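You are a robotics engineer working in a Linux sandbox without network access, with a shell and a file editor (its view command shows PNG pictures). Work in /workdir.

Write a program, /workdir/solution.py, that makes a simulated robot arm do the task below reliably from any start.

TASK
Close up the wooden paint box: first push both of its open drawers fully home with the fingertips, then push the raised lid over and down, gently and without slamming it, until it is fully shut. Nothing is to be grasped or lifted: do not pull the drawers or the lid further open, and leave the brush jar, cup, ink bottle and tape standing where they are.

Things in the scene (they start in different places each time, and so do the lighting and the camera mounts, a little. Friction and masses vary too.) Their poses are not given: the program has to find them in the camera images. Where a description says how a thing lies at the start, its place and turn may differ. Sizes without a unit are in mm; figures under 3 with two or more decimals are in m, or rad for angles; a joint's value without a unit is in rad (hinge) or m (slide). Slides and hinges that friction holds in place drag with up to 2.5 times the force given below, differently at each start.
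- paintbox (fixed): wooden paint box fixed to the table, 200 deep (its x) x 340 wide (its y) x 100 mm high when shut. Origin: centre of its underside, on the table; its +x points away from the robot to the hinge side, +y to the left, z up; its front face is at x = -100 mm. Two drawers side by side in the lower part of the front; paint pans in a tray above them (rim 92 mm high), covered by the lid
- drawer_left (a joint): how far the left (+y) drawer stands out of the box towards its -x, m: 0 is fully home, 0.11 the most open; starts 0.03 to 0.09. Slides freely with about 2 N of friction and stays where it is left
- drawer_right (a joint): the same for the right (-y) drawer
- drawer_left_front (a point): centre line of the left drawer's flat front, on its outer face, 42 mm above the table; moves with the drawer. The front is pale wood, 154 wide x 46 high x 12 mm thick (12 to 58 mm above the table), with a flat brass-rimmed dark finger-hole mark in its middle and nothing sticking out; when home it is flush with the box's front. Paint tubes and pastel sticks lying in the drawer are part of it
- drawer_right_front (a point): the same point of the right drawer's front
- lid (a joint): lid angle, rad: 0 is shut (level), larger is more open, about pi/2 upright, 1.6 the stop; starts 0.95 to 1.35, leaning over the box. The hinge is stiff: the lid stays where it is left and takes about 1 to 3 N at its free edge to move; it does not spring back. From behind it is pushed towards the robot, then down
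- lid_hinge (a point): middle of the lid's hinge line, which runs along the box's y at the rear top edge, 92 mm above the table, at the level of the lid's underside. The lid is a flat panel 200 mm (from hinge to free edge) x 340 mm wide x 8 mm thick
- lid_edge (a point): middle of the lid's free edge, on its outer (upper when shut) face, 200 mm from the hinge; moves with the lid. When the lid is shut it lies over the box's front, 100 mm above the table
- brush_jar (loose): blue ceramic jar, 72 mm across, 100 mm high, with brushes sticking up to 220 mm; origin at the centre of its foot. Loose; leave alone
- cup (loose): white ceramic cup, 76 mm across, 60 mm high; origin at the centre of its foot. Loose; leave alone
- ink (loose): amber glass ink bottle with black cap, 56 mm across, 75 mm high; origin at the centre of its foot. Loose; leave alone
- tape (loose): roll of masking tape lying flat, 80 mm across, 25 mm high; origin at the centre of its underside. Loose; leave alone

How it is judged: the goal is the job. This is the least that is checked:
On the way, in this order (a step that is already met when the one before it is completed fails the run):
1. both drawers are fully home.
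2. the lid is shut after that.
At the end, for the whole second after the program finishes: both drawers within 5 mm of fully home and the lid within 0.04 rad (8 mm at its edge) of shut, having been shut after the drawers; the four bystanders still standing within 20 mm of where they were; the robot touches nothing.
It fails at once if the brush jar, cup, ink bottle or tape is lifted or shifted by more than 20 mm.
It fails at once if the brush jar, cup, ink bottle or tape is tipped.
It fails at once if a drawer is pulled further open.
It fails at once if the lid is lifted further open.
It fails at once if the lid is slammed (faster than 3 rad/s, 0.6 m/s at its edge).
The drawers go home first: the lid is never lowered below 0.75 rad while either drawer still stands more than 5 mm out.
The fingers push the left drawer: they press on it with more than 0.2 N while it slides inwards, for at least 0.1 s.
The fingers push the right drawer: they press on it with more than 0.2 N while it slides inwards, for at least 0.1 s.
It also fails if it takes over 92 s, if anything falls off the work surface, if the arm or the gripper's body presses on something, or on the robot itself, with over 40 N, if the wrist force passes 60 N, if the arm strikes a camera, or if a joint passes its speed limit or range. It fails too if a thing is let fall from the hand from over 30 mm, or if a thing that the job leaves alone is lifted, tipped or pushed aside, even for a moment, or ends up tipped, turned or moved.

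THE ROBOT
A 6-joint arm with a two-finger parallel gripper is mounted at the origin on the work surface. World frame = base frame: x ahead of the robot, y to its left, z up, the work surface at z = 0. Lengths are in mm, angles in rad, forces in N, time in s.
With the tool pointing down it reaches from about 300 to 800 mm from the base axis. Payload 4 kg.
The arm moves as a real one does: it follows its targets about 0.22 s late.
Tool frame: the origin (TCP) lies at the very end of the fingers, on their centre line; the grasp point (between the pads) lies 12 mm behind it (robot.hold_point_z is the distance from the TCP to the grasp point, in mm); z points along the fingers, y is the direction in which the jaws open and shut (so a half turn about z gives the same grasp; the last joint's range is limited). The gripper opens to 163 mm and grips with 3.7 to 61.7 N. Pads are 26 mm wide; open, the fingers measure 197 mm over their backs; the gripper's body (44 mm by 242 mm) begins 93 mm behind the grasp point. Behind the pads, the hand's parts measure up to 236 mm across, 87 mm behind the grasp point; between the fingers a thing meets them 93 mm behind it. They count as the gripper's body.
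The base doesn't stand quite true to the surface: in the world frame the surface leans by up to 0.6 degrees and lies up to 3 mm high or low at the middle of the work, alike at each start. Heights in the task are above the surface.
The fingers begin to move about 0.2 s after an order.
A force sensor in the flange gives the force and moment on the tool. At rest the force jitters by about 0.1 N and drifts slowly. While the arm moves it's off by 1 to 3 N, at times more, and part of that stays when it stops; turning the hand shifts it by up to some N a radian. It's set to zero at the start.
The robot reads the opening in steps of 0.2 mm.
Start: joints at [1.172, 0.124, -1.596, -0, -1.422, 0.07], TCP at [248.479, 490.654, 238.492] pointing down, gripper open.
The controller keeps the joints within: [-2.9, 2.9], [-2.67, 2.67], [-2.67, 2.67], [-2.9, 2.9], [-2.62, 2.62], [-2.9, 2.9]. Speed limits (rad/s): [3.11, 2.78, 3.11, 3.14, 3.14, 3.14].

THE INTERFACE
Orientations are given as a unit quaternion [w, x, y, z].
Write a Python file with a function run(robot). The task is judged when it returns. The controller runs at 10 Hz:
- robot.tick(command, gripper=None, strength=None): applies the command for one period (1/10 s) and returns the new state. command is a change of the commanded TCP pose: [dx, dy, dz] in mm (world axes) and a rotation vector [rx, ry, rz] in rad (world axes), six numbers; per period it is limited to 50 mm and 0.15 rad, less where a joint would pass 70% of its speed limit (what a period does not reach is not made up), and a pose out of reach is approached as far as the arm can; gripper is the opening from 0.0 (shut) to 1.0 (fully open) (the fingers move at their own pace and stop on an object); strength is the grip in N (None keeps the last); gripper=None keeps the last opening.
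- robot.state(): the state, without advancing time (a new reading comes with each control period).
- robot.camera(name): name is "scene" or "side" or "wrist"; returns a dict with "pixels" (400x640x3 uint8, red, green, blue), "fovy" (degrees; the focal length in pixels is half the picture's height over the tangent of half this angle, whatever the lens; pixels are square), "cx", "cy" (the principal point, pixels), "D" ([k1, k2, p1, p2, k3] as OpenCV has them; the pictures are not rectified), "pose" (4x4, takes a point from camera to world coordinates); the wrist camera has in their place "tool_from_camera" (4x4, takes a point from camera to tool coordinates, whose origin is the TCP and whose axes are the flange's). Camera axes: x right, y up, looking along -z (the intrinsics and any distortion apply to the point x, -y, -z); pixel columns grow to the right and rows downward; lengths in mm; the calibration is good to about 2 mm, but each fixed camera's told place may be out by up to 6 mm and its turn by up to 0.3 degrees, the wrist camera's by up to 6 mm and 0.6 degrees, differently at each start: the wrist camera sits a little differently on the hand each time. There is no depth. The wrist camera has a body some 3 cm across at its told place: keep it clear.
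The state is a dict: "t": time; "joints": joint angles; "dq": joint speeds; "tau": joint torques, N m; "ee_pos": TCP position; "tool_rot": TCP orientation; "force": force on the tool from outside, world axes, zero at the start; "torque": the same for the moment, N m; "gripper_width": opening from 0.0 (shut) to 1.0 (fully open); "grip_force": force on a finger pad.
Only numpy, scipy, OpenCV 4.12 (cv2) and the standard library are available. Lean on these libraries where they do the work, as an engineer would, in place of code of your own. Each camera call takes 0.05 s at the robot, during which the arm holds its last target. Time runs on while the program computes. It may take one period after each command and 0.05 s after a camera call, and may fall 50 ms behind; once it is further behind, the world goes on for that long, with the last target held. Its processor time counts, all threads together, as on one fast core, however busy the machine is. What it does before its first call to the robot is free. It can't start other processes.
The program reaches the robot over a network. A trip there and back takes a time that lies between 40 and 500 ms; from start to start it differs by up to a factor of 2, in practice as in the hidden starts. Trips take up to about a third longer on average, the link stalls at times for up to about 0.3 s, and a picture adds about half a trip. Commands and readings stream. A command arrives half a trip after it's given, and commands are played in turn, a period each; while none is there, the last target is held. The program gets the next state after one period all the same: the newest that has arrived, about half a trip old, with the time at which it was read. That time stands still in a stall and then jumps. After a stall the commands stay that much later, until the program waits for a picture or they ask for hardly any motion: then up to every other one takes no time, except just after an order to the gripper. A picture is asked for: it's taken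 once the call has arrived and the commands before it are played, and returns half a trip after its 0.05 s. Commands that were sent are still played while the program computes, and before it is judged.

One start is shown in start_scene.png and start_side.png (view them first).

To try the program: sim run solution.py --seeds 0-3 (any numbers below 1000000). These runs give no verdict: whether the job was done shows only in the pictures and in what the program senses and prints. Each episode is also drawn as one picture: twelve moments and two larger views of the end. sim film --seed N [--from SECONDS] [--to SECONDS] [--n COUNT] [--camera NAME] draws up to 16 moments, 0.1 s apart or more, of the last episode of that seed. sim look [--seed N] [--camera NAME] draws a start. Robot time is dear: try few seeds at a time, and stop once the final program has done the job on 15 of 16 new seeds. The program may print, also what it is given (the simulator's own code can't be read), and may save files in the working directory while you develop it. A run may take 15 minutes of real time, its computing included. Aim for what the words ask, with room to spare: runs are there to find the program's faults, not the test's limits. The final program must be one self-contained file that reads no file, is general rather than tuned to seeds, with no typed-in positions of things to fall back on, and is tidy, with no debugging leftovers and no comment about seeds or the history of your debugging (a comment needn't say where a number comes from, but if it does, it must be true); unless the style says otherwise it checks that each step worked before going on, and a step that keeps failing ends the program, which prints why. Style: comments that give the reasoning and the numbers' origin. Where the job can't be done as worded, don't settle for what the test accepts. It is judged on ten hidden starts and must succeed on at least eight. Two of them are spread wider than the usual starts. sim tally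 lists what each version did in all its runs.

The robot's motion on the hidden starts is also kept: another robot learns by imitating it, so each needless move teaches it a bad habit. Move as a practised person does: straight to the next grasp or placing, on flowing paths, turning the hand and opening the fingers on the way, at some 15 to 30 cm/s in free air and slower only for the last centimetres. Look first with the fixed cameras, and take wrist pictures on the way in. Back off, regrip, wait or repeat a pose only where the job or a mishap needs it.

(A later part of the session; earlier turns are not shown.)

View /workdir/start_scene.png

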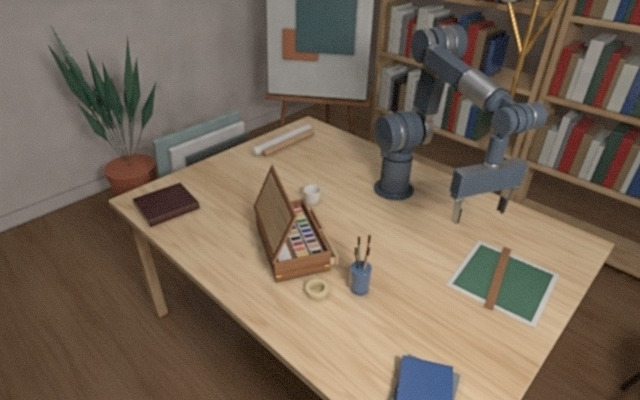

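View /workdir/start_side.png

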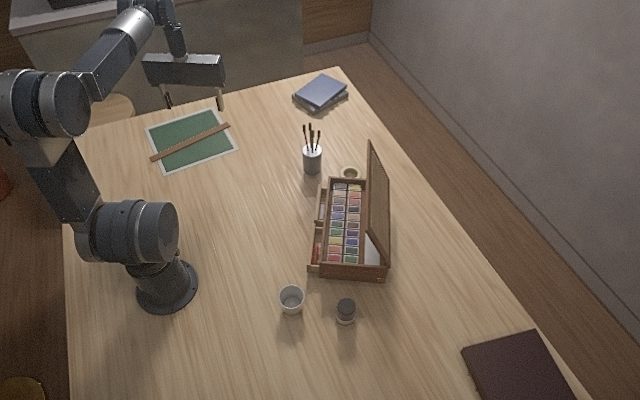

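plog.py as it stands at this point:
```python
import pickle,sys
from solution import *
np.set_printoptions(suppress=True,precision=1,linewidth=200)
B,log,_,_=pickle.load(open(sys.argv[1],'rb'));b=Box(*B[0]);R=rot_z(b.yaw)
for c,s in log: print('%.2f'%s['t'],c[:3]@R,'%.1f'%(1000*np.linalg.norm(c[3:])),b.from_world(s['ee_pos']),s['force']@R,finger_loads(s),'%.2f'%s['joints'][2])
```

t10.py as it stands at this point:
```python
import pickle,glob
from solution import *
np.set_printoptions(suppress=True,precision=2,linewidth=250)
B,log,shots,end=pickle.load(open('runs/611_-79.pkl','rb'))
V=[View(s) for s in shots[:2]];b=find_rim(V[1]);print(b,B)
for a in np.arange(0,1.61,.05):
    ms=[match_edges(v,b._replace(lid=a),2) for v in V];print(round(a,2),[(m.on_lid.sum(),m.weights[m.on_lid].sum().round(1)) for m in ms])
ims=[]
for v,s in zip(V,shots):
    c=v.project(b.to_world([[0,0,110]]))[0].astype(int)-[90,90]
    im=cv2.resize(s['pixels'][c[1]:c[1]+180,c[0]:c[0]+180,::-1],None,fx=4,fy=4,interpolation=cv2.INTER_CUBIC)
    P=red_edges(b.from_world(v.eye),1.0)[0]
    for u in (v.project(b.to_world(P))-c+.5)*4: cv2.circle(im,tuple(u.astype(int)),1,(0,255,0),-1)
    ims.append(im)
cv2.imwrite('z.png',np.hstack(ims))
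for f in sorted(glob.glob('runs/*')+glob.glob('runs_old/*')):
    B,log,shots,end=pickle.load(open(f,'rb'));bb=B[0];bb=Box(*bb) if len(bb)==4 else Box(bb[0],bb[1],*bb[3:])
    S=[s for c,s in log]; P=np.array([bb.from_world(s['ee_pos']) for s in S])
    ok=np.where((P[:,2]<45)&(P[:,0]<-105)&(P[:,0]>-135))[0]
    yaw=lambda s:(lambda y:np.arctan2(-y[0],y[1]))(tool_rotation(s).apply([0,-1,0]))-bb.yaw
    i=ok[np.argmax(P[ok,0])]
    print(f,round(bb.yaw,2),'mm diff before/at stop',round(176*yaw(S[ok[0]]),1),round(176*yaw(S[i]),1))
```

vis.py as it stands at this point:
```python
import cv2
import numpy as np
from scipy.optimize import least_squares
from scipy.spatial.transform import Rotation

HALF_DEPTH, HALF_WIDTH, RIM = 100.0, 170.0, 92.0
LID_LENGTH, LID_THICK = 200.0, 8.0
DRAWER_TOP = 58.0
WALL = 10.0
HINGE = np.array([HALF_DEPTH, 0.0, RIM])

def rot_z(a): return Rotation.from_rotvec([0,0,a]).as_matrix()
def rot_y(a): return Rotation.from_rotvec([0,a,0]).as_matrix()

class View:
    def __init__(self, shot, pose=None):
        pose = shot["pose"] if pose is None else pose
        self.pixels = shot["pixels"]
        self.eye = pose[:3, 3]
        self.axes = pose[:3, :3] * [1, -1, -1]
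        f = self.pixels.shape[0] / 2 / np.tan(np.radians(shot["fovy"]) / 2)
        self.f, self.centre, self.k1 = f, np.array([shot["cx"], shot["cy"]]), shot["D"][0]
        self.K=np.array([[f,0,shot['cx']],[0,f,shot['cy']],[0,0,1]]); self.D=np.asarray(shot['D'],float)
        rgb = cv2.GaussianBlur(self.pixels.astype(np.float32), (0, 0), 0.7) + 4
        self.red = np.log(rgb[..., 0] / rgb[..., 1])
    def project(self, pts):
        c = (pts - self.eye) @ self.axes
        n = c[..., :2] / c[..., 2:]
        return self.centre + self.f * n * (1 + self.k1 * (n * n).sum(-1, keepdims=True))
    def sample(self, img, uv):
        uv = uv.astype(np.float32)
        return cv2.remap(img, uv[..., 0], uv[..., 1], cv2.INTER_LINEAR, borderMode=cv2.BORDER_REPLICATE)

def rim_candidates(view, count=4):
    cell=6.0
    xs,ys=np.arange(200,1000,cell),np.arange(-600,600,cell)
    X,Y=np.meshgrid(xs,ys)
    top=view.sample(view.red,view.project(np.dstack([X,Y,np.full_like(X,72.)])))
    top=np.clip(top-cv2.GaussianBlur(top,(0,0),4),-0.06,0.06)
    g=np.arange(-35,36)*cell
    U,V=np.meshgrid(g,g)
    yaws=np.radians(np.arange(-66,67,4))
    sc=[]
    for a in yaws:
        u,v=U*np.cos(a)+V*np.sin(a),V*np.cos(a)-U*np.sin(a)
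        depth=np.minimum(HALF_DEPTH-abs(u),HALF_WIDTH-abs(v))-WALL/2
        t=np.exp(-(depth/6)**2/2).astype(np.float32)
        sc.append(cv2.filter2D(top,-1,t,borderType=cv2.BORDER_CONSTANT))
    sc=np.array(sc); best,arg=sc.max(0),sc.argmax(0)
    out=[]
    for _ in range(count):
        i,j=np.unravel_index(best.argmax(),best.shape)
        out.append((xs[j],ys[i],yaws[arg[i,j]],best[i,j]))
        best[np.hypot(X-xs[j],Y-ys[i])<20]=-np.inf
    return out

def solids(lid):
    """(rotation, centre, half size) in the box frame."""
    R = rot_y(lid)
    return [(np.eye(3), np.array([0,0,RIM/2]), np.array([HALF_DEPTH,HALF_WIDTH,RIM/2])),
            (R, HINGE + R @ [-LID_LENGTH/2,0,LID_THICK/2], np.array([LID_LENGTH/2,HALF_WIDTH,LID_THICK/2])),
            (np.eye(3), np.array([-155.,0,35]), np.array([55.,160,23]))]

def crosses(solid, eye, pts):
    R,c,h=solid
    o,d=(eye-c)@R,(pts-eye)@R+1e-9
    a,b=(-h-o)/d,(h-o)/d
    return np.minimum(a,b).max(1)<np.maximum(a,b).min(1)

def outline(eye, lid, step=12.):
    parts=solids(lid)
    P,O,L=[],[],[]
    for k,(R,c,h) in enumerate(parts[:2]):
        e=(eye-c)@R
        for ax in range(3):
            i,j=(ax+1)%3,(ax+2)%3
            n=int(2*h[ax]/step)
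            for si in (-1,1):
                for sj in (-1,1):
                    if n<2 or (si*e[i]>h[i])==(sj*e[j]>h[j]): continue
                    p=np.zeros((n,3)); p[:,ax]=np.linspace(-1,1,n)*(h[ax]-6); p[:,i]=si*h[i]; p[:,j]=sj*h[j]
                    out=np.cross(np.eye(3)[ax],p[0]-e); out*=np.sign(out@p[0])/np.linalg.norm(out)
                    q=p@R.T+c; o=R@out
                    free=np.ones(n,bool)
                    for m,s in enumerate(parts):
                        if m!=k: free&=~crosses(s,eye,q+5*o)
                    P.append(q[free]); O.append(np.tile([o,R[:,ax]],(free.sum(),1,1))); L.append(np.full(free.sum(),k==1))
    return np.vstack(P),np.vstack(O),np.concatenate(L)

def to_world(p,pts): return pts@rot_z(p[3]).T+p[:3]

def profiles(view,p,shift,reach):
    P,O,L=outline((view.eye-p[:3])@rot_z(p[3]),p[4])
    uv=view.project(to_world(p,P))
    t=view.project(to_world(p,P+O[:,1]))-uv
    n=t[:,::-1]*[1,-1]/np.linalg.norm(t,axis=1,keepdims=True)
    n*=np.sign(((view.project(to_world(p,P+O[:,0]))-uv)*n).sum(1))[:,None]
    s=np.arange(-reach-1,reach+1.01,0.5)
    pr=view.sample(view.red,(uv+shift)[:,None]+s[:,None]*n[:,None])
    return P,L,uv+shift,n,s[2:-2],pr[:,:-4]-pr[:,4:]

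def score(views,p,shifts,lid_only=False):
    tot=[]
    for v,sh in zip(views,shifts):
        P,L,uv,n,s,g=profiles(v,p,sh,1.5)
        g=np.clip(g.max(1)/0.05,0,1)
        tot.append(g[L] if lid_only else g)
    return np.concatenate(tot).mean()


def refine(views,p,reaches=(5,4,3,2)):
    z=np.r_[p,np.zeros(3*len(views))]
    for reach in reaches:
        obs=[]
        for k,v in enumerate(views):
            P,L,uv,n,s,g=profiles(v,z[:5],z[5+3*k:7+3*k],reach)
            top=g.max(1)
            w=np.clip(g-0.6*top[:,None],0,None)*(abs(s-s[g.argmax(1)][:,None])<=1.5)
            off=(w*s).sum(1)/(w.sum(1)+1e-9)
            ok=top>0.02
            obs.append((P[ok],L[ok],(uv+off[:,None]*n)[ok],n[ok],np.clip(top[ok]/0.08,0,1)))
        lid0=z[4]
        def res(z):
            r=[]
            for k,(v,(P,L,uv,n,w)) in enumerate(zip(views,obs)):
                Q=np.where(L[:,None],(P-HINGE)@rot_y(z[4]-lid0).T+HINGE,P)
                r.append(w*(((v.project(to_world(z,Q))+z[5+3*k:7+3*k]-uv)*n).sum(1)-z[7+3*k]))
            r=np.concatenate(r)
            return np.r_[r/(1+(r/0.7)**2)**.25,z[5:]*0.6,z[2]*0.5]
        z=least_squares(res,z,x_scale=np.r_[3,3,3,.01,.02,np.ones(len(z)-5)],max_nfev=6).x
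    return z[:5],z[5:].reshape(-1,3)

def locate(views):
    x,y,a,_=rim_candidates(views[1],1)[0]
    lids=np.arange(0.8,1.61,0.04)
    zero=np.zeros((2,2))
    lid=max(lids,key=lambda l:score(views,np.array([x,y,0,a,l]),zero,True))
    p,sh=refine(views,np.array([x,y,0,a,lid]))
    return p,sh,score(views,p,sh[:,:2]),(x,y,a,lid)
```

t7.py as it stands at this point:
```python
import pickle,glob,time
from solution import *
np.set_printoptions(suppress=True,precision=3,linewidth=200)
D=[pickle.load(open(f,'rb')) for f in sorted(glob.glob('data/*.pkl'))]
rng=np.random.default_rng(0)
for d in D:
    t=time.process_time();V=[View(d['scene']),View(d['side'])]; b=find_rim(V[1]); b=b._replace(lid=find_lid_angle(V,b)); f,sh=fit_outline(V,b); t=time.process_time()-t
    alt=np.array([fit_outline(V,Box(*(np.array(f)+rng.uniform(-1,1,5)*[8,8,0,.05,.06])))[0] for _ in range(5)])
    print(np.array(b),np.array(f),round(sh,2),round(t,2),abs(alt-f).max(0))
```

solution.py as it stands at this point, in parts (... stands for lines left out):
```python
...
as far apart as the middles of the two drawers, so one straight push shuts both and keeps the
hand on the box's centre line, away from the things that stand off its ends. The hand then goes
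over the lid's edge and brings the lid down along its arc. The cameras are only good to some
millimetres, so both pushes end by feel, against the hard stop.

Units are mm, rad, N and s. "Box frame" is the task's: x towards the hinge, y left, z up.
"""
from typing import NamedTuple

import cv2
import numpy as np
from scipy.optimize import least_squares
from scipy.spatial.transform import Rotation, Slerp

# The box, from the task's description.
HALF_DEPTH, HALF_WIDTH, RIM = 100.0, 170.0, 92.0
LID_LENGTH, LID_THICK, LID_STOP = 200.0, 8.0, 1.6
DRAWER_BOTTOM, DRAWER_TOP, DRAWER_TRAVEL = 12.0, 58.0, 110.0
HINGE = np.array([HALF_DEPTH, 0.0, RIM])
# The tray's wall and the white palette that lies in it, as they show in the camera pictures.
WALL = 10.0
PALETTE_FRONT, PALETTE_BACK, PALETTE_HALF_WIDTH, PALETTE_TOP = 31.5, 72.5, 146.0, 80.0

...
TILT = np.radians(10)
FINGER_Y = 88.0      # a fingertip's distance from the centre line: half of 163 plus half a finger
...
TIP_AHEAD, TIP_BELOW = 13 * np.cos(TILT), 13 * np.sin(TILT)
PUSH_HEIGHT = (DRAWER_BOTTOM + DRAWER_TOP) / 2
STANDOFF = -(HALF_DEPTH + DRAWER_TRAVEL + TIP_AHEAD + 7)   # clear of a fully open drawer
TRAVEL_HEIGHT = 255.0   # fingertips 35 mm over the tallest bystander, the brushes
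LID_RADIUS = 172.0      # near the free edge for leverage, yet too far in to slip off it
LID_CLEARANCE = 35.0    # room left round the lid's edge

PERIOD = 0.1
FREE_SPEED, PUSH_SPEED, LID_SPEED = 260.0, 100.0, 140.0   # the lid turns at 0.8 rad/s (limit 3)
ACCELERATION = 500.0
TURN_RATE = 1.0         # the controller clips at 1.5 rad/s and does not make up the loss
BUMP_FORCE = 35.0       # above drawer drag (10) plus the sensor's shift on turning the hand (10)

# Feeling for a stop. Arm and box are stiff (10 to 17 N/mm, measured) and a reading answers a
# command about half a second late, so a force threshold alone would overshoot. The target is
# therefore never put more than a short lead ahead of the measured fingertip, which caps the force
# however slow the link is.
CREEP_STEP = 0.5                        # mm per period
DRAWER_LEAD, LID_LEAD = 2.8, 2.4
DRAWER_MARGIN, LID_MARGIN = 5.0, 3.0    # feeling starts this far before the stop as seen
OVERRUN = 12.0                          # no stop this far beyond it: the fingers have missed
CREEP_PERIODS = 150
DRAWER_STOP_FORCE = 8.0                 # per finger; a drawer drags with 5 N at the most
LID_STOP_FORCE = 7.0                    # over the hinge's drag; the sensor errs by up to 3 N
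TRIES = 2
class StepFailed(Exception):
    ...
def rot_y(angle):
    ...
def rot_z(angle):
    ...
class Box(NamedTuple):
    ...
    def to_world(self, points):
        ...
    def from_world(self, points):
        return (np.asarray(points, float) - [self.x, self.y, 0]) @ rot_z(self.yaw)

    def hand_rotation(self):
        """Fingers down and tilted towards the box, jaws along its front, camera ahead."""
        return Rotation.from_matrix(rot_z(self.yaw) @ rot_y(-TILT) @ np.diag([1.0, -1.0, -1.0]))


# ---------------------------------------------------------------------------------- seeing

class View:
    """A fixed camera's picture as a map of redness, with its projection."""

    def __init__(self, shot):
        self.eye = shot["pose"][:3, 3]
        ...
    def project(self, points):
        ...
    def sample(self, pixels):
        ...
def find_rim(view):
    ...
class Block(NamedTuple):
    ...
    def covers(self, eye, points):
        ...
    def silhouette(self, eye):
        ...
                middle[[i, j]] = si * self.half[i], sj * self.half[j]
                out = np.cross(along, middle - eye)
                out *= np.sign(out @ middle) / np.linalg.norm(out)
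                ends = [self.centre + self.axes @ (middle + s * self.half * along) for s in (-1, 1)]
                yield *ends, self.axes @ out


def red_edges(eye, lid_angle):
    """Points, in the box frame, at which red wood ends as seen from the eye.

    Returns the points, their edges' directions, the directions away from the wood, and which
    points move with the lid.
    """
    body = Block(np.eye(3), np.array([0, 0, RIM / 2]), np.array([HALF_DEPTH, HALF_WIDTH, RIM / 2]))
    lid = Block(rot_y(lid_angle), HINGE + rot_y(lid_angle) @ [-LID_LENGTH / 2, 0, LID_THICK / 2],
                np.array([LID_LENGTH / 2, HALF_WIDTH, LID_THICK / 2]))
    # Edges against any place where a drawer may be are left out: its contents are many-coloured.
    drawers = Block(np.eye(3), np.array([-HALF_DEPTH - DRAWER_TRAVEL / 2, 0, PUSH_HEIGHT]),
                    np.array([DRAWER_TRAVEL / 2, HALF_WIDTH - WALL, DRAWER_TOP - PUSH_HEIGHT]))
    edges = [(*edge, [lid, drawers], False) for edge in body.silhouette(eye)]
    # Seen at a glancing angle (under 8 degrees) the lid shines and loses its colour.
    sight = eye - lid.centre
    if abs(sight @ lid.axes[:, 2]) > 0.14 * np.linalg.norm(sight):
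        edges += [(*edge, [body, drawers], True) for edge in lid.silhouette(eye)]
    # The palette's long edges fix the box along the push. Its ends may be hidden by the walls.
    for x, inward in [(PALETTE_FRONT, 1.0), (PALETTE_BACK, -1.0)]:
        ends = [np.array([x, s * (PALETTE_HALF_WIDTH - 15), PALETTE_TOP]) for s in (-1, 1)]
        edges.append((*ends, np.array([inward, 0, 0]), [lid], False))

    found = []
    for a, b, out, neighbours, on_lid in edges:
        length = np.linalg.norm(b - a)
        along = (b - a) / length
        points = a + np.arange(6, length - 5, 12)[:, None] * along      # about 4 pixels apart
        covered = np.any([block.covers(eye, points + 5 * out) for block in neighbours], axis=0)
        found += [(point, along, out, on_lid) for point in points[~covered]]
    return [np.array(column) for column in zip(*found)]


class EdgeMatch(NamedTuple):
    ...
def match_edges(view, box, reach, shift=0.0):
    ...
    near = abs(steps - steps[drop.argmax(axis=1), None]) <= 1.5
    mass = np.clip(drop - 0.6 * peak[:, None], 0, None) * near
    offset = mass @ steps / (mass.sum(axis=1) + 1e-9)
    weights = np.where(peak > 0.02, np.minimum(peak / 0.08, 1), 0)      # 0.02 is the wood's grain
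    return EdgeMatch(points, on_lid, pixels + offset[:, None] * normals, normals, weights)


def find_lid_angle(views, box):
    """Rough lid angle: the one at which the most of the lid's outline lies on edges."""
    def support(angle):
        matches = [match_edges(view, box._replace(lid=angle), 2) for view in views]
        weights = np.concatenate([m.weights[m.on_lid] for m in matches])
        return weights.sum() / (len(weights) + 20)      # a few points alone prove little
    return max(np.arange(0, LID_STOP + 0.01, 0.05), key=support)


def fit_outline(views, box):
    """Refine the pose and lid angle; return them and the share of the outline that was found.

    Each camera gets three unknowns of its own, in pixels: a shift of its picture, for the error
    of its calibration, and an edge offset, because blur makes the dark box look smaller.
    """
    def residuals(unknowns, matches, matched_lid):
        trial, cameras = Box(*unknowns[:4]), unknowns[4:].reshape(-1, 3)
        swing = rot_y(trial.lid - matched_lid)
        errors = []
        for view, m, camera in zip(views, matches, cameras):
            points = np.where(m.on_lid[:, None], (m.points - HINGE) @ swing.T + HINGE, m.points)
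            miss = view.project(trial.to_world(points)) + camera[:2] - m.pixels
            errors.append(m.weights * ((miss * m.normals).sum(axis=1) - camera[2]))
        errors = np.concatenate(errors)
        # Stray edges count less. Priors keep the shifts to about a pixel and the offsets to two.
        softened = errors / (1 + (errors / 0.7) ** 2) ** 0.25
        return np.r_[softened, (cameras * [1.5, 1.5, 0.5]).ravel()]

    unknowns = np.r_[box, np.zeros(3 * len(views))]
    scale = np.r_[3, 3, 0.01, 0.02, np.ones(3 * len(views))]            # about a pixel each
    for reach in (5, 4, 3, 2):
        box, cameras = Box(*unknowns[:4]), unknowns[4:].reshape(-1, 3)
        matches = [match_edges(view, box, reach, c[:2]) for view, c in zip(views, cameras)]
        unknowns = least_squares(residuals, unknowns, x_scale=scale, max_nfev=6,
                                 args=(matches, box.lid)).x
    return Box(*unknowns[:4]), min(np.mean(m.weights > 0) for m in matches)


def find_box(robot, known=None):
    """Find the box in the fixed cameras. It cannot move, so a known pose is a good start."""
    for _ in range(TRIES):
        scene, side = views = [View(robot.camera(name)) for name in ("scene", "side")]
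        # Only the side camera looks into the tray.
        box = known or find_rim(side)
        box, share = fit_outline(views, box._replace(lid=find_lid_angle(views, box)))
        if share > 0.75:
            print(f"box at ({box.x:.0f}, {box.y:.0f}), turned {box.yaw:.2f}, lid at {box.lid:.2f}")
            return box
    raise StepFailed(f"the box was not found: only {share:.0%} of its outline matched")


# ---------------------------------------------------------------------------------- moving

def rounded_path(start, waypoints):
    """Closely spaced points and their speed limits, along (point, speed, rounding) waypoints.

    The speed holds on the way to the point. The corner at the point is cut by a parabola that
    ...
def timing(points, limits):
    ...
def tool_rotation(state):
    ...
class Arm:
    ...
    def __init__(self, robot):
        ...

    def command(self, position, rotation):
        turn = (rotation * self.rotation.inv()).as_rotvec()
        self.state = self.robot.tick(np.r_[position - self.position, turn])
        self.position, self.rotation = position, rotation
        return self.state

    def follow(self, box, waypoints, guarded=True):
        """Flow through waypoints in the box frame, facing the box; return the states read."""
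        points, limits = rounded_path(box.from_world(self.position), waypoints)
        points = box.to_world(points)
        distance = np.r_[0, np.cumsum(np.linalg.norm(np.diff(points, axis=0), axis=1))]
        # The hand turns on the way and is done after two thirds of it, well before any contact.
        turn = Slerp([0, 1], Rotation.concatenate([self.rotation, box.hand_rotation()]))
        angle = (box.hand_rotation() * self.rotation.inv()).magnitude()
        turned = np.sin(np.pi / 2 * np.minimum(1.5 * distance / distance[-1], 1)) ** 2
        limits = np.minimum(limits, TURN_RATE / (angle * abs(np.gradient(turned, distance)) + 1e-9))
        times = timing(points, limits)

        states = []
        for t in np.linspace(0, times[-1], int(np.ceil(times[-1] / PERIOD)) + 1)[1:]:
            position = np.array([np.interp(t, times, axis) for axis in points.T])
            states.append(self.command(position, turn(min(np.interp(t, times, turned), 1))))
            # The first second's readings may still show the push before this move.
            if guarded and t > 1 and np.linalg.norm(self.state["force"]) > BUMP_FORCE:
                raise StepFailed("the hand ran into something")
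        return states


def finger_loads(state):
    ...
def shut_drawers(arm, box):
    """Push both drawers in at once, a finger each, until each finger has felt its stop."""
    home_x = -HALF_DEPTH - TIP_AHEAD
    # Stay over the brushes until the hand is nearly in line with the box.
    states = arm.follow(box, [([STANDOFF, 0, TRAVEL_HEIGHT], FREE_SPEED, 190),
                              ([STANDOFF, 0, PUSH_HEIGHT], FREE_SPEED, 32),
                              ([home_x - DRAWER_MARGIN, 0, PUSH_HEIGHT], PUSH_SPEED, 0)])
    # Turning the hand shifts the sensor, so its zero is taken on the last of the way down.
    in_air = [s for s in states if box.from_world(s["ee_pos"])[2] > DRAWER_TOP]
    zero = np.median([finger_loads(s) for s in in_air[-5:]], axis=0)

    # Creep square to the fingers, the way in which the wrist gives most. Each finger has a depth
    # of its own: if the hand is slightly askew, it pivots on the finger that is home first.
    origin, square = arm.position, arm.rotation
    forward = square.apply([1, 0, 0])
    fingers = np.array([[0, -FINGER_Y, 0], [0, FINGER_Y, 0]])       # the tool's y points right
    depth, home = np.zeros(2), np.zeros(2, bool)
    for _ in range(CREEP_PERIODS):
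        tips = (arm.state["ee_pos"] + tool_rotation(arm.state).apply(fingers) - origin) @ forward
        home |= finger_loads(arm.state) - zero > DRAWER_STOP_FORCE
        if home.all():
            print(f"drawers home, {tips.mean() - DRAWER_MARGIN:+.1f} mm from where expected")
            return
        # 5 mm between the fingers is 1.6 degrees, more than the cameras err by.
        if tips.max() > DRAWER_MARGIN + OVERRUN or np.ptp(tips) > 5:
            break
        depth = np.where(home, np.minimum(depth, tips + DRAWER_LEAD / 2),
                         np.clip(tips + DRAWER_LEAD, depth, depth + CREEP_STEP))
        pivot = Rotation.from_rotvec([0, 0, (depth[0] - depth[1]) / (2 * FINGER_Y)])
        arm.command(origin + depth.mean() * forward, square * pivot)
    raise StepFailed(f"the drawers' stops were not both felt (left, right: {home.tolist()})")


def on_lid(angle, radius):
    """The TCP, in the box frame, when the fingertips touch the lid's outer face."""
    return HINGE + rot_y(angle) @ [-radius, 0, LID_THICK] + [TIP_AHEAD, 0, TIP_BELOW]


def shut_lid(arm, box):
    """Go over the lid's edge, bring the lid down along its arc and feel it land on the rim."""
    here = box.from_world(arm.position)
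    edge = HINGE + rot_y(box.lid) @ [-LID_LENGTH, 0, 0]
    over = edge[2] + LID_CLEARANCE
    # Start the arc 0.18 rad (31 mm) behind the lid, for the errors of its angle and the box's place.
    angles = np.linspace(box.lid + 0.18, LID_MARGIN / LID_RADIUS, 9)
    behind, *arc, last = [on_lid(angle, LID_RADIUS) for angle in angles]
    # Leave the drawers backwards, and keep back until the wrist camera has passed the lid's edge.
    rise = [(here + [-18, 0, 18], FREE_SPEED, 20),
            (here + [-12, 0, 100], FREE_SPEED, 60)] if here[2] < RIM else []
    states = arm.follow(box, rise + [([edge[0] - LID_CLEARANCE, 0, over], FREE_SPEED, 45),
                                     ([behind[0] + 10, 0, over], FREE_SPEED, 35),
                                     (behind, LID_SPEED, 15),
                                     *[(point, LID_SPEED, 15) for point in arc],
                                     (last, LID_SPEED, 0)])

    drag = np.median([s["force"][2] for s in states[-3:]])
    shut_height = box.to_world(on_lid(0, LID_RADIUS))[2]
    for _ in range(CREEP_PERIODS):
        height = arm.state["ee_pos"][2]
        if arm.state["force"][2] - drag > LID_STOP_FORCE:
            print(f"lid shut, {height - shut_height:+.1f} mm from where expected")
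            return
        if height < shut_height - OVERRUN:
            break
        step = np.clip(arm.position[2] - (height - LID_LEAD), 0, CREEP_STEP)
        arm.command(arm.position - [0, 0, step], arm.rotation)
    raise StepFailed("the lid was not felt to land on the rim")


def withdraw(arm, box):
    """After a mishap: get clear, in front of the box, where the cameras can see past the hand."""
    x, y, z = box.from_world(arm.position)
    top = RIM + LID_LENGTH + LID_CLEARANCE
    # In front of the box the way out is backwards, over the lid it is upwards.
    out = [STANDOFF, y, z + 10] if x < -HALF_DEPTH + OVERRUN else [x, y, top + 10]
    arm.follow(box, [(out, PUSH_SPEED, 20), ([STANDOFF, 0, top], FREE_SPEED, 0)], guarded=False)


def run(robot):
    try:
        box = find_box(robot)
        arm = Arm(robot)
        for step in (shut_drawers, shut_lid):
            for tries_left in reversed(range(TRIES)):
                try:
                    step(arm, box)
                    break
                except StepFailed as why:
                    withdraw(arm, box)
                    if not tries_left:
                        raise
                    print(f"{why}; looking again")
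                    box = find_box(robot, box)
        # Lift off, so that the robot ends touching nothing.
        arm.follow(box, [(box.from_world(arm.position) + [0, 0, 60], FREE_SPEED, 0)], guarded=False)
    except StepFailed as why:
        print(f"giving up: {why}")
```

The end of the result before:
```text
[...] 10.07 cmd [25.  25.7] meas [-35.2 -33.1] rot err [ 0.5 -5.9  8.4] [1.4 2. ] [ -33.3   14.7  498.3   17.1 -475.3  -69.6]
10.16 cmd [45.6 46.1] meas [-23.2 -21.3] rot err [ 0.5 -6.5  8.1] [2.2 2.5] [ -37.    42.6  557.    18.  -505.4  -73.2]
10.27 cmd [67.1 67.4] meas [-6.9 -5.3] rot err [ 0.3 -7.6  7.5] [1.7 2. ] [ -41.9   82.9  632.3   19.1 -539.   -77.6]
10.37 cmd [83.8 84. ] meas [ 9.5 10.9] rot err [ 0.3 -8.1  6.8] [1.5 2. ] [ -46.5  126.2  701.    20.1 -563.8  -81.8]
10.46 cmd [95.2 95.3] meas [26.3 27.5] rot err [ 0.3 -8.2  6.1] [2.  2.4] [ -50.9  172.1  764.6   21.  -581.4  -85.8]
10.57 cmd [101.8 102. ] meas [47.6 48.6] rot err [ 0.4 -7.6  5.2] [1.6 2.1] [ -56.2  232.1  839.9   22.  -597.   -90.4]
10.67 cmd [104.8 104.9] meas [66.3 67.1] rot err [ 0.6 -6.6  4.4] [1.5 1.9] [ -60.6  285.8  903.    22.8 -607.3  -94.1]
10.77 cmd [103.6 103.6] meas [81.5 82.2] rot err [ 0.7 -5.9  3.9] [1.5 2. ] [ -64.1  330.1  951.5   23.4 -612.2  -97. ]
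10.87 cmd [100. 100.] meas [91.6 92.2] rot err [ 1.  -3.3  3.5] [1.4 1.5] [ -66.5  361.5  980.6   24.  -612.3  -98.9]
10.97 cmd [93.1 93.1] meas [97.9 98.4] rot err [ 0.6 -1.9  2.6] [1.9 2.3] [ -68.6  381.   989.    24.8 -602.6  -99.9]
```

```bash
cd /workdir; cat > t11.py <<'E'
import pickle,glob
from solution import *
np.set_printoptions(suppress=True,precision=1,linewidth=200)
for f in sorted(glob.glob('runs/*')+glob.glob('runs_old/*')):
    B,log,_,_=pickle.load(open(f,'rb'));bb=B[0];b=Box(*bb) if len(bb)==4 else Box(bb[0],bb[1],*bb[3:])
    C=np.array([c for c,s in log]);X=np.array([s['ee_pos'] for c,s in log]);T=np.array([s['t'] for c,s in log]);P=X[0]+np.cumsum(C[:,:3],0)
    sp=np.linalg.norm(C[:,:3],axis=1);E=(P-X)@rot_z(b.yaw)
    slow=[i for i in range(9,len(C)) if sp[i-8:i+1].max()<.6]
    first=[i for i in slow if i-1 not in slow]
    jumps=[i for i in range(1,len(T)) if T[i]-T[i-1]>.35]
    print(f,X[0],'settled',[(round(T[i],1),E[i].round(1).tolist()) for i in first],'gaps',[(round(T[i],1),round(T[i]-T[i-1],2),E[i].round(1).tolist()) for i in jumps])
E
python3 t11.py | sed 's/np.float64//g'; python3 plog.py runs/596_30.pkl | head -30
```

```text
runs/574_-152.pkl [248.3 490.2 237.9] settled [((6.0), [2.4, -0.4, 0.2]), ((13.8), [-0.5, -0.7, -2.2])] gaps []
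runs/585_215.pkl [248.3 490.2 237.9] settled [((5.3), [2.8, 1.1, 0.0]), ((26.9), [1.5, -0.6, -0.5]), ((33.8), [-0.7, -0.6, -2.1])] gaps [((23.4), (1.12), [-0.2, -0.3, -3.4])]
runs/596_30.pkl [248.3 490.2 238. ] settled [((5.9), [4.3, 0.9, 0.1]), ((27.4), [2.7, -0.4, 0.3])] gaps [((24.0), (1.13), [-0.2, -0.4, -3.3])]
runs/602_-180.pkl [248.3 490.2 237.9] settled [((6.8), [2.7, 0.3, -0.2]), ((11.0), [2.1, 0.2, 0.5]), ((17.4), [-0.8, -0.3, -2.1])] gaps []
runs/611_-79.pkl [248.3 490.2 238. ] settled [((6.2), [2.5, 0.5, -0.1]), ((12.7), [0.0, -0.6, -2.2]), ((26.1), [-0.1, -0.3, -2.1])] gaps [((23.0), (1.11), [1.3, -0.5, -3.6])]
runs/618_91.pkl [248.3 490.2 237.9] settled [((5.5), [2.6, 0.8, 0.2]), ((9.5), [1.9, 0.2, 0.5]), ((16.2), [-0.6, -0.3, -1.8])] gaps []
runs/620_-81.pkl [248.3 490.2 238. ] settled [((6.1), [2.5, 0.2, 0.1]), ((14.4), [-0.6, -0.5, -2.2])] gaps []
runs/627_-104.pkl [248.3 490.2 237.9] settled [((6.9), [1.1, -0.3, -0.8]), ((13.7), [-0.8, -0.3, -2.1])] gaps []
runs_old/574_79.pkl [248.3 490.2 237.9] settled [((5.8), [1.9, -0.7, -0.3]), ((11.6), [-0.2, -0.5, -1.6])] gaps []
runs_old/614_55.pkl [248.3 490.2 237.9] settled [((6.1), [1.8, -0.3, -0.2]), ((13.8), [-0.6, -0.2, -1.7])] gaps []
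runs_old/617_-49.pkl [248.3 490.2 237.9] settled [((6.7), [1.6, -0.2, -0.1]), ((13.7), [-0.6, -0.3, -1.8])] gaps []
1.09 [ 0.7 -4.2  0.1] 0.3 [-311.6  485.1  238. ] [0.2 0.1 0.1] [-0.2 -0. ] -1.60
1.22 [ 0.9 -5.6  0.2] 0.8 [-311.6  485.1  237.9] [ 0.1  0.  -0.1] [-0.2  0.1] -1.60
1.30 [  2.  -11.7   0.4] 3.9 [-311.6  485.1  237.9] [ 0.2  0.1 -0.1] [-0.1 -0.1] -1.60
1.41 [  2.8 -16.7   0.6] 10.8 [-311.6  485.1  238.5] [ 0.3  0.7 -0.1] [-0.4 -0.3] -1.60
1.51 [  3.6 -21.5   0.8] 22.5 [-311.5  483.4  239.3] [ 0.   0.2 -0. ] [-0.1 -0.1] -1.60
1.62 [  4.2 -25.    0.9] 38.1 [-310.7  477.5  239.2] [-0.2  0.6 -0.3] [-0.2 -0.2] -1.61
1.69 [  4.3 -25.2   0.9] 50.0 [-309.8  472.3  239. ] [-0.2  0.6 -0.2] [-0.1 -0.3] -1.63
1.80 [  4.3 -25.2   0.9] 60.5 [-307.4  459.5  239.1] [0.6 0.9 0.5] [-0.5 -0.6] -1.65
1.92 [  4.3 -25.2   0.9] 69.4 [-304.2  439.6  240. ] [ 0.  1. -0.] [-0.4 -0.4] -1.70
1.99 [  4.3 -25.2   0.9] 76.3 [-301.3  423.9  240.9] [0.5 0.8 0.1] [-0.4 -0.5] -1.73
2.12 [  4.3 -25.2   0.9] 81.4 [-296.2  394.6  242.3] [ 1.3 -0.1 -0.9] [-0.4 -0.3] -1.79
2.22 [  4.3 -25.2   0.9] 84.1 [-292.   370.   243.5] [ 1.9 -0.5  0.7] [-0.4 -0.4] -1.84
2.27 [  4.3 -25.2   0.9] 84.7 [-289.5  355.5  244.1] [ 2.3 -1.  -1. ] [-0.5 -0.2] -1.87
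2.39 [  4.3 -25.2   0.9] 83.0 [-284.6  326.3  245.2] [ 1.3 -1.3  0.1] [-0.2  0.1] -1.92
2.52 [  4.3 -25.2   0.6] 79.1 [-278.9  292.8  246.3] [ 1.5 -0.3  0.2] [-0.8 -0.2] -1.98
2.59 [  4.3 -25.2  -1.2] 73.1 [-276.1  276.   246.8] [ 2.5 -2.8  2. ] [-0.6  0. ] -2.01
2.66 [  4.2 -25.   -3.5] 65.1 [-273.2  259.2  247.4] [ 1.8 -2.   1.2] [-0.5  0. ] -2.03
2.83 [  4.1 -24.4  -6.5] 55.5 [-265.9  217.6  248.7] [ 2.7 -3.8  0.9] [-0.9  0. ] -2.09
2.92 [  3.9 -23.2 -10.1] 44.1 [-261.5  192.5  249.2] [ 2.8 -4.3  1.1] [-1.  -0.2] -2.12
3.01 [  3.5 -20.9 -13.9] 31.6 [-258.2  171.9  249. ] [ 1.4 -5.1  1.3] [-0.6  0.5] -2.14
3.12 [  2.9 -17.5 -17.4] 18.5 [-253.2  143.9  246.7] [ 1.8 -6.4  0.9] [-0.9  0.3] -2.17
3.16 [  2.4 -14.1 -20.9] 5.6 [-251.8  135.8  245.5] [ 2.3 -5.8  1.5] [-1.3 -0.1] -2.18
3.32 [  1.7 -10.3 -23.3] 0.0 [-244.6   97.1  235.7] [ 1.2 -6.1  1.5] [-1.1  0.3] -2.22
3.42 [  1.2  -6.9 -24.6] 0.0 [-240.3   72.8  224.1] [ 1.  -6.5  1.6] [-1.1  0.3] -2.25
3.52 [  0.7  -3.9 -25.2] 0.0 [-237.    53.3  209.9] [ 0.8 -7.1  2.4] [-1.2  0.2] -2.28
3.62 [  0.3  -1.5 -22.5] 0.0 [-234.1   37.9  194.5] [ 1.5 -8.1  3.1] [-1.6 -0.3] -2.31
3.72 [  0.3  -0.2 -17.8] 0.0 [-231.6   24.3  174.1] [ 0.4 -7.   2.2] [-1.1  0.3] -2.34
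3.81 [  3.4  -0.  -12.6] 0.0 [-230.    14.8  153.1] [ 1.5 -6.1  2.3] [-1.7 -0.1] -2.36
3.92 [ 6.8 -0.  -8.2] 0.0 [-228.7    6.7  124.9] [ 2.5 -7.6  1.1] [-2.2 -0.5] -2.40
4.02 [10.6 -0.  -4.8] 0.0 [-228.5    2.9  103.3] [ 1.6 -8.1  1.8] [-1.7 -0.2] -2.42
Traceback (most recent call last):
  File "/workdir/plog.py", line 5, in <module>
    for c,s in log: print('%.2f'%s['t'],c[:3]@R,'%.1f'%(1000*np.linalg.norm(c[3:])),b.from_world(s['ee_pos']),s['force']@R,finger_loads(s),'%.2f'%s['joints'][2])
                    ~~~~~^^^^^^^^^^^^^^^^^^^^^^^^^^^^^^^^^^^^^^^^^^^^^^^^^^^^^^^^^^^^^^^^^^^^^^^^^^^^^^^^^^^^^^^^^^^^^^^^^^^^^^^^^^^^^^^^^^^^^^^^^^^^^^^^^^^^^^^^
BrokenPipeError: [Errno 32] Broken pipe
```

```bash
cd /workdir; python3 - <<'E'
s=open('solution.py').read()
def r(a,b):
    global s
    assert a in s,a
    s=s.replace(a,b)
def between(a,b,new):
    global s
    i=s.index(a);j=s.index(b,i); s=s[:i]+new+s[j:]
between("# Feeling for a stop.","TRIES = 2",'''# Feeling for a stop. Arm and box are stiff (10 to 14 N/mm, measured) and a reading answers a
# command about half a second late, so at 3 mm/s the force overshoots by some 20 N.
CREEP_STEP = 0.3                        # mm per period
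# Feeling starts this far before the stop as seen. By touch, the cameras place the box's front to
# about 2 mm and its top to about 1 mm; the loaded arm also stays some 2 mm behind its target.
DRAWER_MARGIN, LID_MARGIN = 3.0, 2.0
# A stop felt further than this from the expected place is not the right one.
DRAWER_TOLERANCE, LID_TOLERANCE = 12.0, 5.0
MOST_ASKEW = 8.0                        # between the fingers: 2.6 degrees; the cameras err by 0.8
DRAWER_STOP_FORCE = 8.0                 # per finger; a drawer drags with 5 N at the most
LID_STOP_FORCE = 6.0                    # over the hinge's drag; the sensor errs by up to 3 N
''')
# lid search
r("def red_edges(eye, lid_angle):","def red_edges(eye, lid_angle):")
between("def find_lid_angle","def fit_outline",'''def raised(match):
    """The weights of the lid's points well above the rim, which the body's edges cannot mimic."""
    return match.weights[match.on_lid & (match.points[:, 2] > RIM + 40)]


def find_lid_angle(views, box):
    """Rough angle of the raised lid: the one at which its outline lies best on edges."""
    def support(angle):
        weights = [raised(match_edges(view, box._replace(lid=angle), 2)) for view in views]
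        return np.concatenate(weights).sum() / (sum(map(len, weights)) + 1)
    return max(np.arange(LID_LOWEST, LID_STOP + 0.01, 0.04), key=support)


''')
r("LID_LENGTH, LID_THICK, LID_STOP = 200.0, 8.0, 1.6","LID_LENGTH, LID_THICK = 200.0, 8.0\nLID_LOWEST, LID_STOP = 0.75, 1.6    # the lid's range while a drawer is open")
r('''return them and the share of the outline that was found.''','''return them and how clearly the outline shows, 0 to 1.''')
r('''    return Box(*unknowns[:4]), min(np.mean(m.weights > 0) for m in matches)''','''    # The lid is judged by itself too, or a well-placed body could hide a wrong angle.
    parts = [m.weights for m in matches] + [np.concatenate([raised(m) for m in matches])]
    return Box(*unknowns[:4]), min(part.sum() / (len(part) + 1) for part in parts)''')
between("def find_box","# ----------------------------------------------------------------------------------"[:20]+"-"*10,'''def find_box(robot):
    """Find the box, with its lid raised, in the fixed cameras."""
    for _ in range(TRIES):
        views = [View(robot.camera(name)) for name in ("side", "scene")]
        box = find_rim(views[0])    # only the side camera looks into the tray
        box, clarity = fit_outline(views, box._replace(lid=find_lid_angle(views, box)))
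        if clarity > 0.5:
            print(f"box at ({box.x:.0f}, {box.y:.0f}), turned {box.yaw:.2f}, lid at {box.lid:.2f}")
            return box
    raise StepFailed(f"the box was not found: its outline matched to only {clarity:.0%}")


''')
r('''    def follow(self''','''    def creep(self, position, rotation):
        """Take a small step; in a stall of the link, wait instead of pushing on blindly."""
        before = self.state["t"]
        self.command(position, rotation)
        while self.state["t"] == before:
            self.command(position, rotation)

    def follow(self''')
between("    # Creep square to the fingers","def on_lid",'''    # Creep square to the fingers, the way in which the wrist gives most. Each finger has a depth
    # of its own: if the hand is slightly askew, it pivots on the finger that is home first.
    origin, square = arm.position, arm.rotation
    forward = square.apply([1, 0, 0])
    depth, home = np.zeros(2), np.zeros(2, bool)
    while depth.max() < DRAWER_MARGIN + DRAWER_TOLERANCE and np.ptp(depth) < MOST_ASKEW:
        arrived = ~home & (finger_loads(arm.state) - zero > DRAWER_STOP_FORCE)
        home |= arrived
        if home.all():
            error = box.from_world(arm.state["ee_pos"])[0] - home_x
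            if abs(error) > DRAWER_TOLERANCE:
                raise StepFailed(f"the drawers stuck {-error:.0f} mm short of home")
            print(f"drawers home, {error:+.1f} mm from where expected")
            return
        depth[arrived] -= 2 * CREEP_STEP        # take back part of the overshoot
        depth[~home] += CREEP_STEP * (2 if home.any() else 1)
        pivot = Rotation.from_rotvec([0, 0, (depth[0] - depth[1]) / (2 * FINGER_Y)])
        arm.creep(origin + depth.mean() * forward, square * pivot)
    raise StepFailed(f"the drawers' stops were not both felt (left, right: {home.tolist()})")


''')
between("    drag = np.median","def withdraw",'''    drag = np.median([s["force"][2] for s in states[-3:]])
    shut_height = on_lid(0, LID_RADIUS)[2]
    while arm.state["force"][2] - drag < LID_STOP_FORCE:
        if arm.state["ee_pos"][2] < shut_height - LID_TOLERANCE:
            raise StepFailed("the lid was not felt to land on the rim")
        arm.creep(arm.position - [0, 0, CREEP_STEP], arm.rotation)
    error = arm.state["ee_pos"][2] - shut_height
    if error > LID_TOLERANCE:
        raise StepFailed(f"the lid stuck {error:.0f} mm above the rim")
    print(f"lid shut, {error:+.1f} mm from where expected")


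''')
r("x < -HALF_DEPTH + OVERRUN","x < -HALF_DEPTH + DRAWER_TOLERANCE")
r('''                    box = find_box(robot, box)
''','''                    # A half-shut lid defeats the fit. The old result then still serves: the box
                    # is fixed, and a sweep from the old angle meets the lid at any lower one.
                    with suppress(StepFailed):
                        box = find_box(robot)
''')
r("from typing import","from contextlib import suppress\nfrom typing import")
open('solution.py','w').write(s)
E
cat > t7.py <<'E'
import pickle,glob,time
from solution import *
np.set_printoptions(suppress=True,precision=3,linewidth=200)
D=[(lambda d:[d['side'],d['scene']])(pickle.load(open(f,'rb'))) for f in sorted(glob.glob('data/*.pkl'))]
D+=[sorted(pickle.load(open(f,'rb'))[2][:2],key=lambda s:s['pose'][0,3]) for f in sorted(glob.glob('runs*/*'))]
for d in D:
    V=[View(s) for s in d]; b=find_rim(V[0]); 
    A=np.arange(.75,1.61,.04);S=np.array([(lambda w:np.concatenate(w).sum()/(sum(map(len,w))+1))([raised(match_edges(v,b._replace(lid=a),2)) for v in V]) for a in A])
    b=b._replace(lid=find_lid_angle(V,b)); f,sh=fit_outline(V,b)
    wrong=[fit_outline(V,f._replace(lid=f.lid+k)) for k in(-.35,.3)]
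    print(np.array(f)-b,np.array(f),round(sh,2),'lid peak %.2f other %.2f'%(S.max(),S[abs(A-f.lid)>.15].max()),[(round(w.lid-f.lid,2),round(float(c),2)) for w,c in wrong])
E
OMP_NUM_THREADS=1 python3 t7.py | sed 's/np.float64//g'
```

```text
[-4.417  0.597 -0.023  0.042] [597.583 -35.403   0.011   1.232] 0.93 lid peak 0.96 other 0.81 [((0.0), 0.93), ((0.0), 0.93)]
[ 1.112  5.356  0.025 -0.006] [633.112 -12.644   0.2     1.344] 0.94 lid peak 0.88 other 0.25 [((-0.0), 0.94), ((-0.0), 0.94)]
[3.096 4.028 0.017 0.007] [617.096 -25.972  -0.158   1.077] 0.95 lid peak 0.91 other 0.52 [((0.0), 0.95), ((0.0), 0.95)]
[-0.002  1.449 -0.041  0.008] [619.998 -10.551  -0.216   1.318] 0.87 lid peak 0.93 other 0.49 [((-0.1), 0.42), ((0.04), 0.35)]
[ 2.444 -3.233 -0.01   0.01 ] [592.444  14.767  -0.115   1.16 ] 0.84 lid peak 0.96 other 0.33 [((0.0), 0.84), ((-0.0), 0.84)]
[ 2.479 -8.028 -0.022  0.008] [592.479 195.972   0.362   1.238] 0.73 lid peak 0.76 other 0.29 [((0.0), 0.73), ((0.01), 0.73)]
[ 0.584 -3.321 -0.011 -0.003] [632.584 -21.321  -0.186   1.267] 0.96 lid peak 0.96 other 0.24 [((-0.02), 0.75), ((0.0), 0.95)]
[2.368 1.012 0.014 0.004] [646.368  19.012   0.049   1.314] 0.77 lid peak 0.72 other 0.32 [((-0.0), 0.77), ((-0.0), 0.77)]
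[ 3.276 -5.794  0.078 -0.053] [641.276  78.206  -0.376   0.977] 0.8 lid peak 0.66 other 0.33 [((-0.01), 0.72), ((-0.0), 0.8)]
[ 4.6   -0.075 -0.024 -0.1  ] [606.6    77.925   0.221   0.97 ] 0.84 lid peak 0.78 other 0.77 [((-0.31), 0.56), ((0.0), 0.84)]
[-1.033 -7.561  0.016  0.003] [636.967   4.439   0.121   1.193] 0.84 lid peak 0.86 other 0.35 [((0.0), 0.84), ((-0.0), 0.84)]
[-2.117 -4.686 -0.034 -0.013] [611.883  25.314  -0.558   1.097] 0.92 lid peak 0.97 other 0.21 [((-0.22), 0.22), ((0.0), 0.91)]
[ 8.121 -2.424 -0.041 -0.137] [616.121  69.576   0.063   0.973] 0.88 lid peak 0.81 other 0.80 [((-0.43), 0.42), ((0.0), 0.88)]
[ 4.688 -2.103 -0.026  0.001] [552.688 213.897   0.218   1.271] 0.8 lid peak 0.77 other 0.28 [((-0.0), 0.8), ((0.07), 0.53)]
[-3.145  3.283 -0.018  0.003] [ 574.855 -152.717   -0.332    1.273] 0.91 lid peak 0.84 other 0.35 [((-0.03), 0.56), ((0.0), 0.91)]
[1.216 5.001 0.019 0.054] [585.216 215.001   0.194   1.004] 0.84 lid peak 0.79 other 0.50 [((0.0), 0.84), ((0.17), 0.43)]
[ 6.402  0.582  0.042 -0.039] [596.402  30.582   0.077   1.351] 0.82 lid peak 0.68 other 0.39 [((-0.0), 0.82), ((0.0), 0.82)]
[-5.083 -0.919 -0.006  0.126] [ 602.917 -180.919   -0.04     1.156] 0.9 lid peak 0.92 other 0.55 [((-0.0), 0.9), ((-0.0), 0.9)]
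[-0.093 -0.345  0.02   0.01 ] [607.907 -78.345  -0.434   1.32 ] 0.79 lid peak 0.84 other 0.25 [((-0.27), 0.15), ((-0.02), 0.78)]
[-1.439  7.617  0.016  0.131] [618.561  91.617   0.26    1.001] 0.93 lid peak 0.93 other 0.66 [((-0.5), 0.49), ((0.0), 0.93)]
[ 6.485  2.429  0.005 -0.009] [620.485 -81.571  -0.17    1.141] 0.93 lid peak 0.91 other 0.44 [((0.0), 0.93), ((0.0), 0.93)]
[ 1.002  3.765  0.023 -0.017] [ 627.002 -104.235    0.338    1.333] 0.86 lid peak 0.83 other 0.23 [((-0.0), 0.86), ((0.0), 0.86)]
[ 2.746  1.025  0.025 -0.008] [574.746  79.025  -0.359   1.062] 0.79 lid peak 0.93 other 0.39 [((-0.0), 0.79), ((0.05), 0.46)]
[ 0.837 -4.903  0.016  0.007] [614.837  55.097   0.61    1.237] 0.9 lid peak 0.95 other 0.56 [((-0.0), 0.9), ((0.0), 0.9)]
[-2.528 -1.203  0.02   0.141] [617.472 -49.203   0.264   1.251] 0.86 lid peak 0.88 other 0.72 [((0.0), 0.86), ((0.01), 0.85)]
```

```bash
cd /workdir; python3 - <<'E'
s=open('solution.py').read()
def r(a,b):
    global s
    assert a in s,a
    s=s.replace(a,b)
def between(a,b,new):
    global s
    i=s.index(a);j=s.index(b,i); s=s[:i]+new+s[j:]
between("def raised","def fit_outline","")
r("LID_LOWEST, LID_STOP = 0.75, 1.6    # the lid's range while a drawer is open\n","")
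between("    # The lid is judged by itself","def find_box",'''    # The raised part of the lid is also judged by itself, or the body could hide a wrong angle.
    raised = np.concatenate([m.weights[m.points[:, 2] > RIM + 40] for m in matches])
    parts = [raised] + [m.weights for m in matches]
    return Box(*unknowns[:4]), np.mean([part.sum() / (len(part) + 1) for part in parts])


''')
r('''        box = find_rim(views[0])    # only the side camera looks into the tray
        box, clarity = fit_outline(views, box._replace(lid=find_lid_angle(views, box)))
        if clarity > 0.5:
''','''        rough = find_rim(views[0])      # only the side camera looks into the tray
        # The fit finds the lid from 0.1 rad away or more, so these guesses cover 0.85 to 1.45.
        fits = [fit_outline(views, rough._replace(lid=lid)) for lid in (0.95, 1.15, 1.35)]
        box, clarity = max(fits, key=lambda fit: fit[1])
        if clarity > 0.7:               # good fits reach 0.8 to 0.95
''')
open('solution.py','w').write(s)
E
cat > t7.py <<'E'
import pickle,glob,time
from solution import *
np.set_printoptions(suppress=True,precision=2,linewidth=200)
D=[(lambda d:[d['side'],d['scene']])(pickle.load(open(f,'rb'))) for f in sorted(glob.glob('data/*.pkl'))]
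D+=[sorted(pickle.load(open(f,'rb'))[2][:2],key=lambda s:s['pose'][0,3]) for f in sorted(glob.glob('runs*/*'))]
for d in D:
    t=time.process_time();V=[View(s) for s in d]; b=find_rim(V[0]); 
    F=[fit_outline(V,b._replace(lid=l)) for l in (.95,1.15,1.35)]
    print(*[np.r_[f,c] for f,c in F],round(time.process_time()-t,2))
E
OMP_NUM_THREADS=1 python3 t7.py
```

```text
[597.57 -35.4    0.01   1.23   0.96] [597.58 -35.4    0.01   1.23   0.96] [597.58 -35.41   0.01   1.23   0.96] 1.6
[633.12 -12.66   0.2    1.34   0.96] [633.11 -12.65   0.2    1.34   0.96] [633.11 -12.64   0.2    1.34   0.96] 1.56
[617.09 -25.97  -0.16   1.08   0.97] [617.1  -25.96  -0.16   1.08   0.97] [617.09 -25.97  -0.16   1.08   0.97] 1.39
[618.48 -11.84  -0.21   1.28   0.83] [619.99 -10.56  -0.22   1.32   0.93] [620.   -10.55  -0.22   1.32   0.93] 1.42
[592.45  14.78  -0.12   1.16   0.92] [592.44  14.77  -0.12   1.16   0.92] [592.45  14.79  -0.12   1.16   0.92] 1.39
[592.48 195.98   0.36   1.24   0.81] [592.47 195.98   0.36   1.24   0.81] [592.48 195.97   0.36   1.24   0.81] 1.38
[632.12 -21.54  -0.19   1.26   0.96] [632.59 -21.33  -0.19   1.27   0.96] [632.58 -21.32  -0.19   1.27   0.96] 1.35
[646.35  18.98   0.05   1.31   0.85] [646.35  19.     0.05   1.31   0.85] [646.36  19.01   0.05   1.31   0.85] 1.68
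[641.27  78.22  -0.38   0.98   0.86] [641.28  78.21  -0.38   0.98   0.86] [641.27  78.21  -0.38   0.98   0.86] 1.27
[606.59  77.88   0.22   0.97   0.89] [606.6   77.89   0.22   0.97   0.89] [606.6   77.91   0.22   0.97   0.9 ] 1.17
[636.97   4.44   0.12   1.19   0.86] [636.96   4.43   0.12   1.19   0.86] [636.96   4.44   0.12   1.19   0.86] 1.15
[611.88  25.31  -0.56   1.1    0.96] [611.89  25.31  -0.56   1.1    0.96] [611.87  25.32  -0.56   1.1    0.96] 1.22
[616.12  69.57   0.06   0.97   0.93] [616.13  69.57   0.06   0.97   0.93] [616.12  69.58   0.06   0.97   0.93] 1.23
[552.73 213.9    0.22   1.27   0.83] [552.74 213.88   0.22   1.27   0.83] [552.69 213.91   0.22   1.27   0.82] 1.23
[ 574.72 -152.73   -0.33    1.27    0.95] [ 574.85 -152.72   -0.33    1.27    0.95] [ 574.85 -152.72   -0.33    1.27    0.95] 1.25
[585.22 215.     0.19   1.     0.9 ] [585.21 214.99   0.19   1.     0.9 ] [582.26 212.97   0.19   1.18   0.63] 1.26
[596.39  30.58   0.08   1.35   0.89] [596.39  30.6    0.08   1.35   0.89] [596.41  30.58   0.08   1.35   0.89] 1.21
[ 602.91 -180.93   -0.04    1.16    0.92] [ 602.92 -180.92   -0.04    1.16    0.92] [ 602.91 -180.93   -0.04    1.16    0.92] 1.11
[607.29 -79.36  -0.44   1.04   0.48] [607.85 -78.38  -0.43   1.32   0.89] [607.87 -78.37  -0.43   1.32   0.89] 1.21
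[618.55  91.62   0.26   1.     0.96] [618.56  91.61   0.26   1.     0.96] [618.55  91.6    0.26   1.     0.96] 1.2
[620.49 -81.57  -0.17   1.14   0.96] [620.49 -81.57  -0.17   1.14   0.96] [620.49 -81.57  -0.17   1.14   0.96] 1.19
[ 627.   -104.23    0.34    1.33    0.92] [ 627.   -104.23    0.34    1.33    0.92] [ 627.   -104.23    0.34    1.33    0.92] 1.27
[574.75  79.02  -0.36   1.06   0.91] [574.74  79.02  -0.36   1.06   0.91] [574.66  79.45  -0.36   1.07   0.91] 1.31
[614.83  55.1    0.61   1.24   0.92] [614.83  55.1    0.61   1.24   0.92] [614.84  55.1    0.61   1.24   0.92] 1.23
[617.46 -49.21   0.26   1.25   0.9 ] [617.47 -49.22   0.26   1.25   0.9 ] [617.47 -49.23   0.26   1.25   0.9 ] 1.22
```

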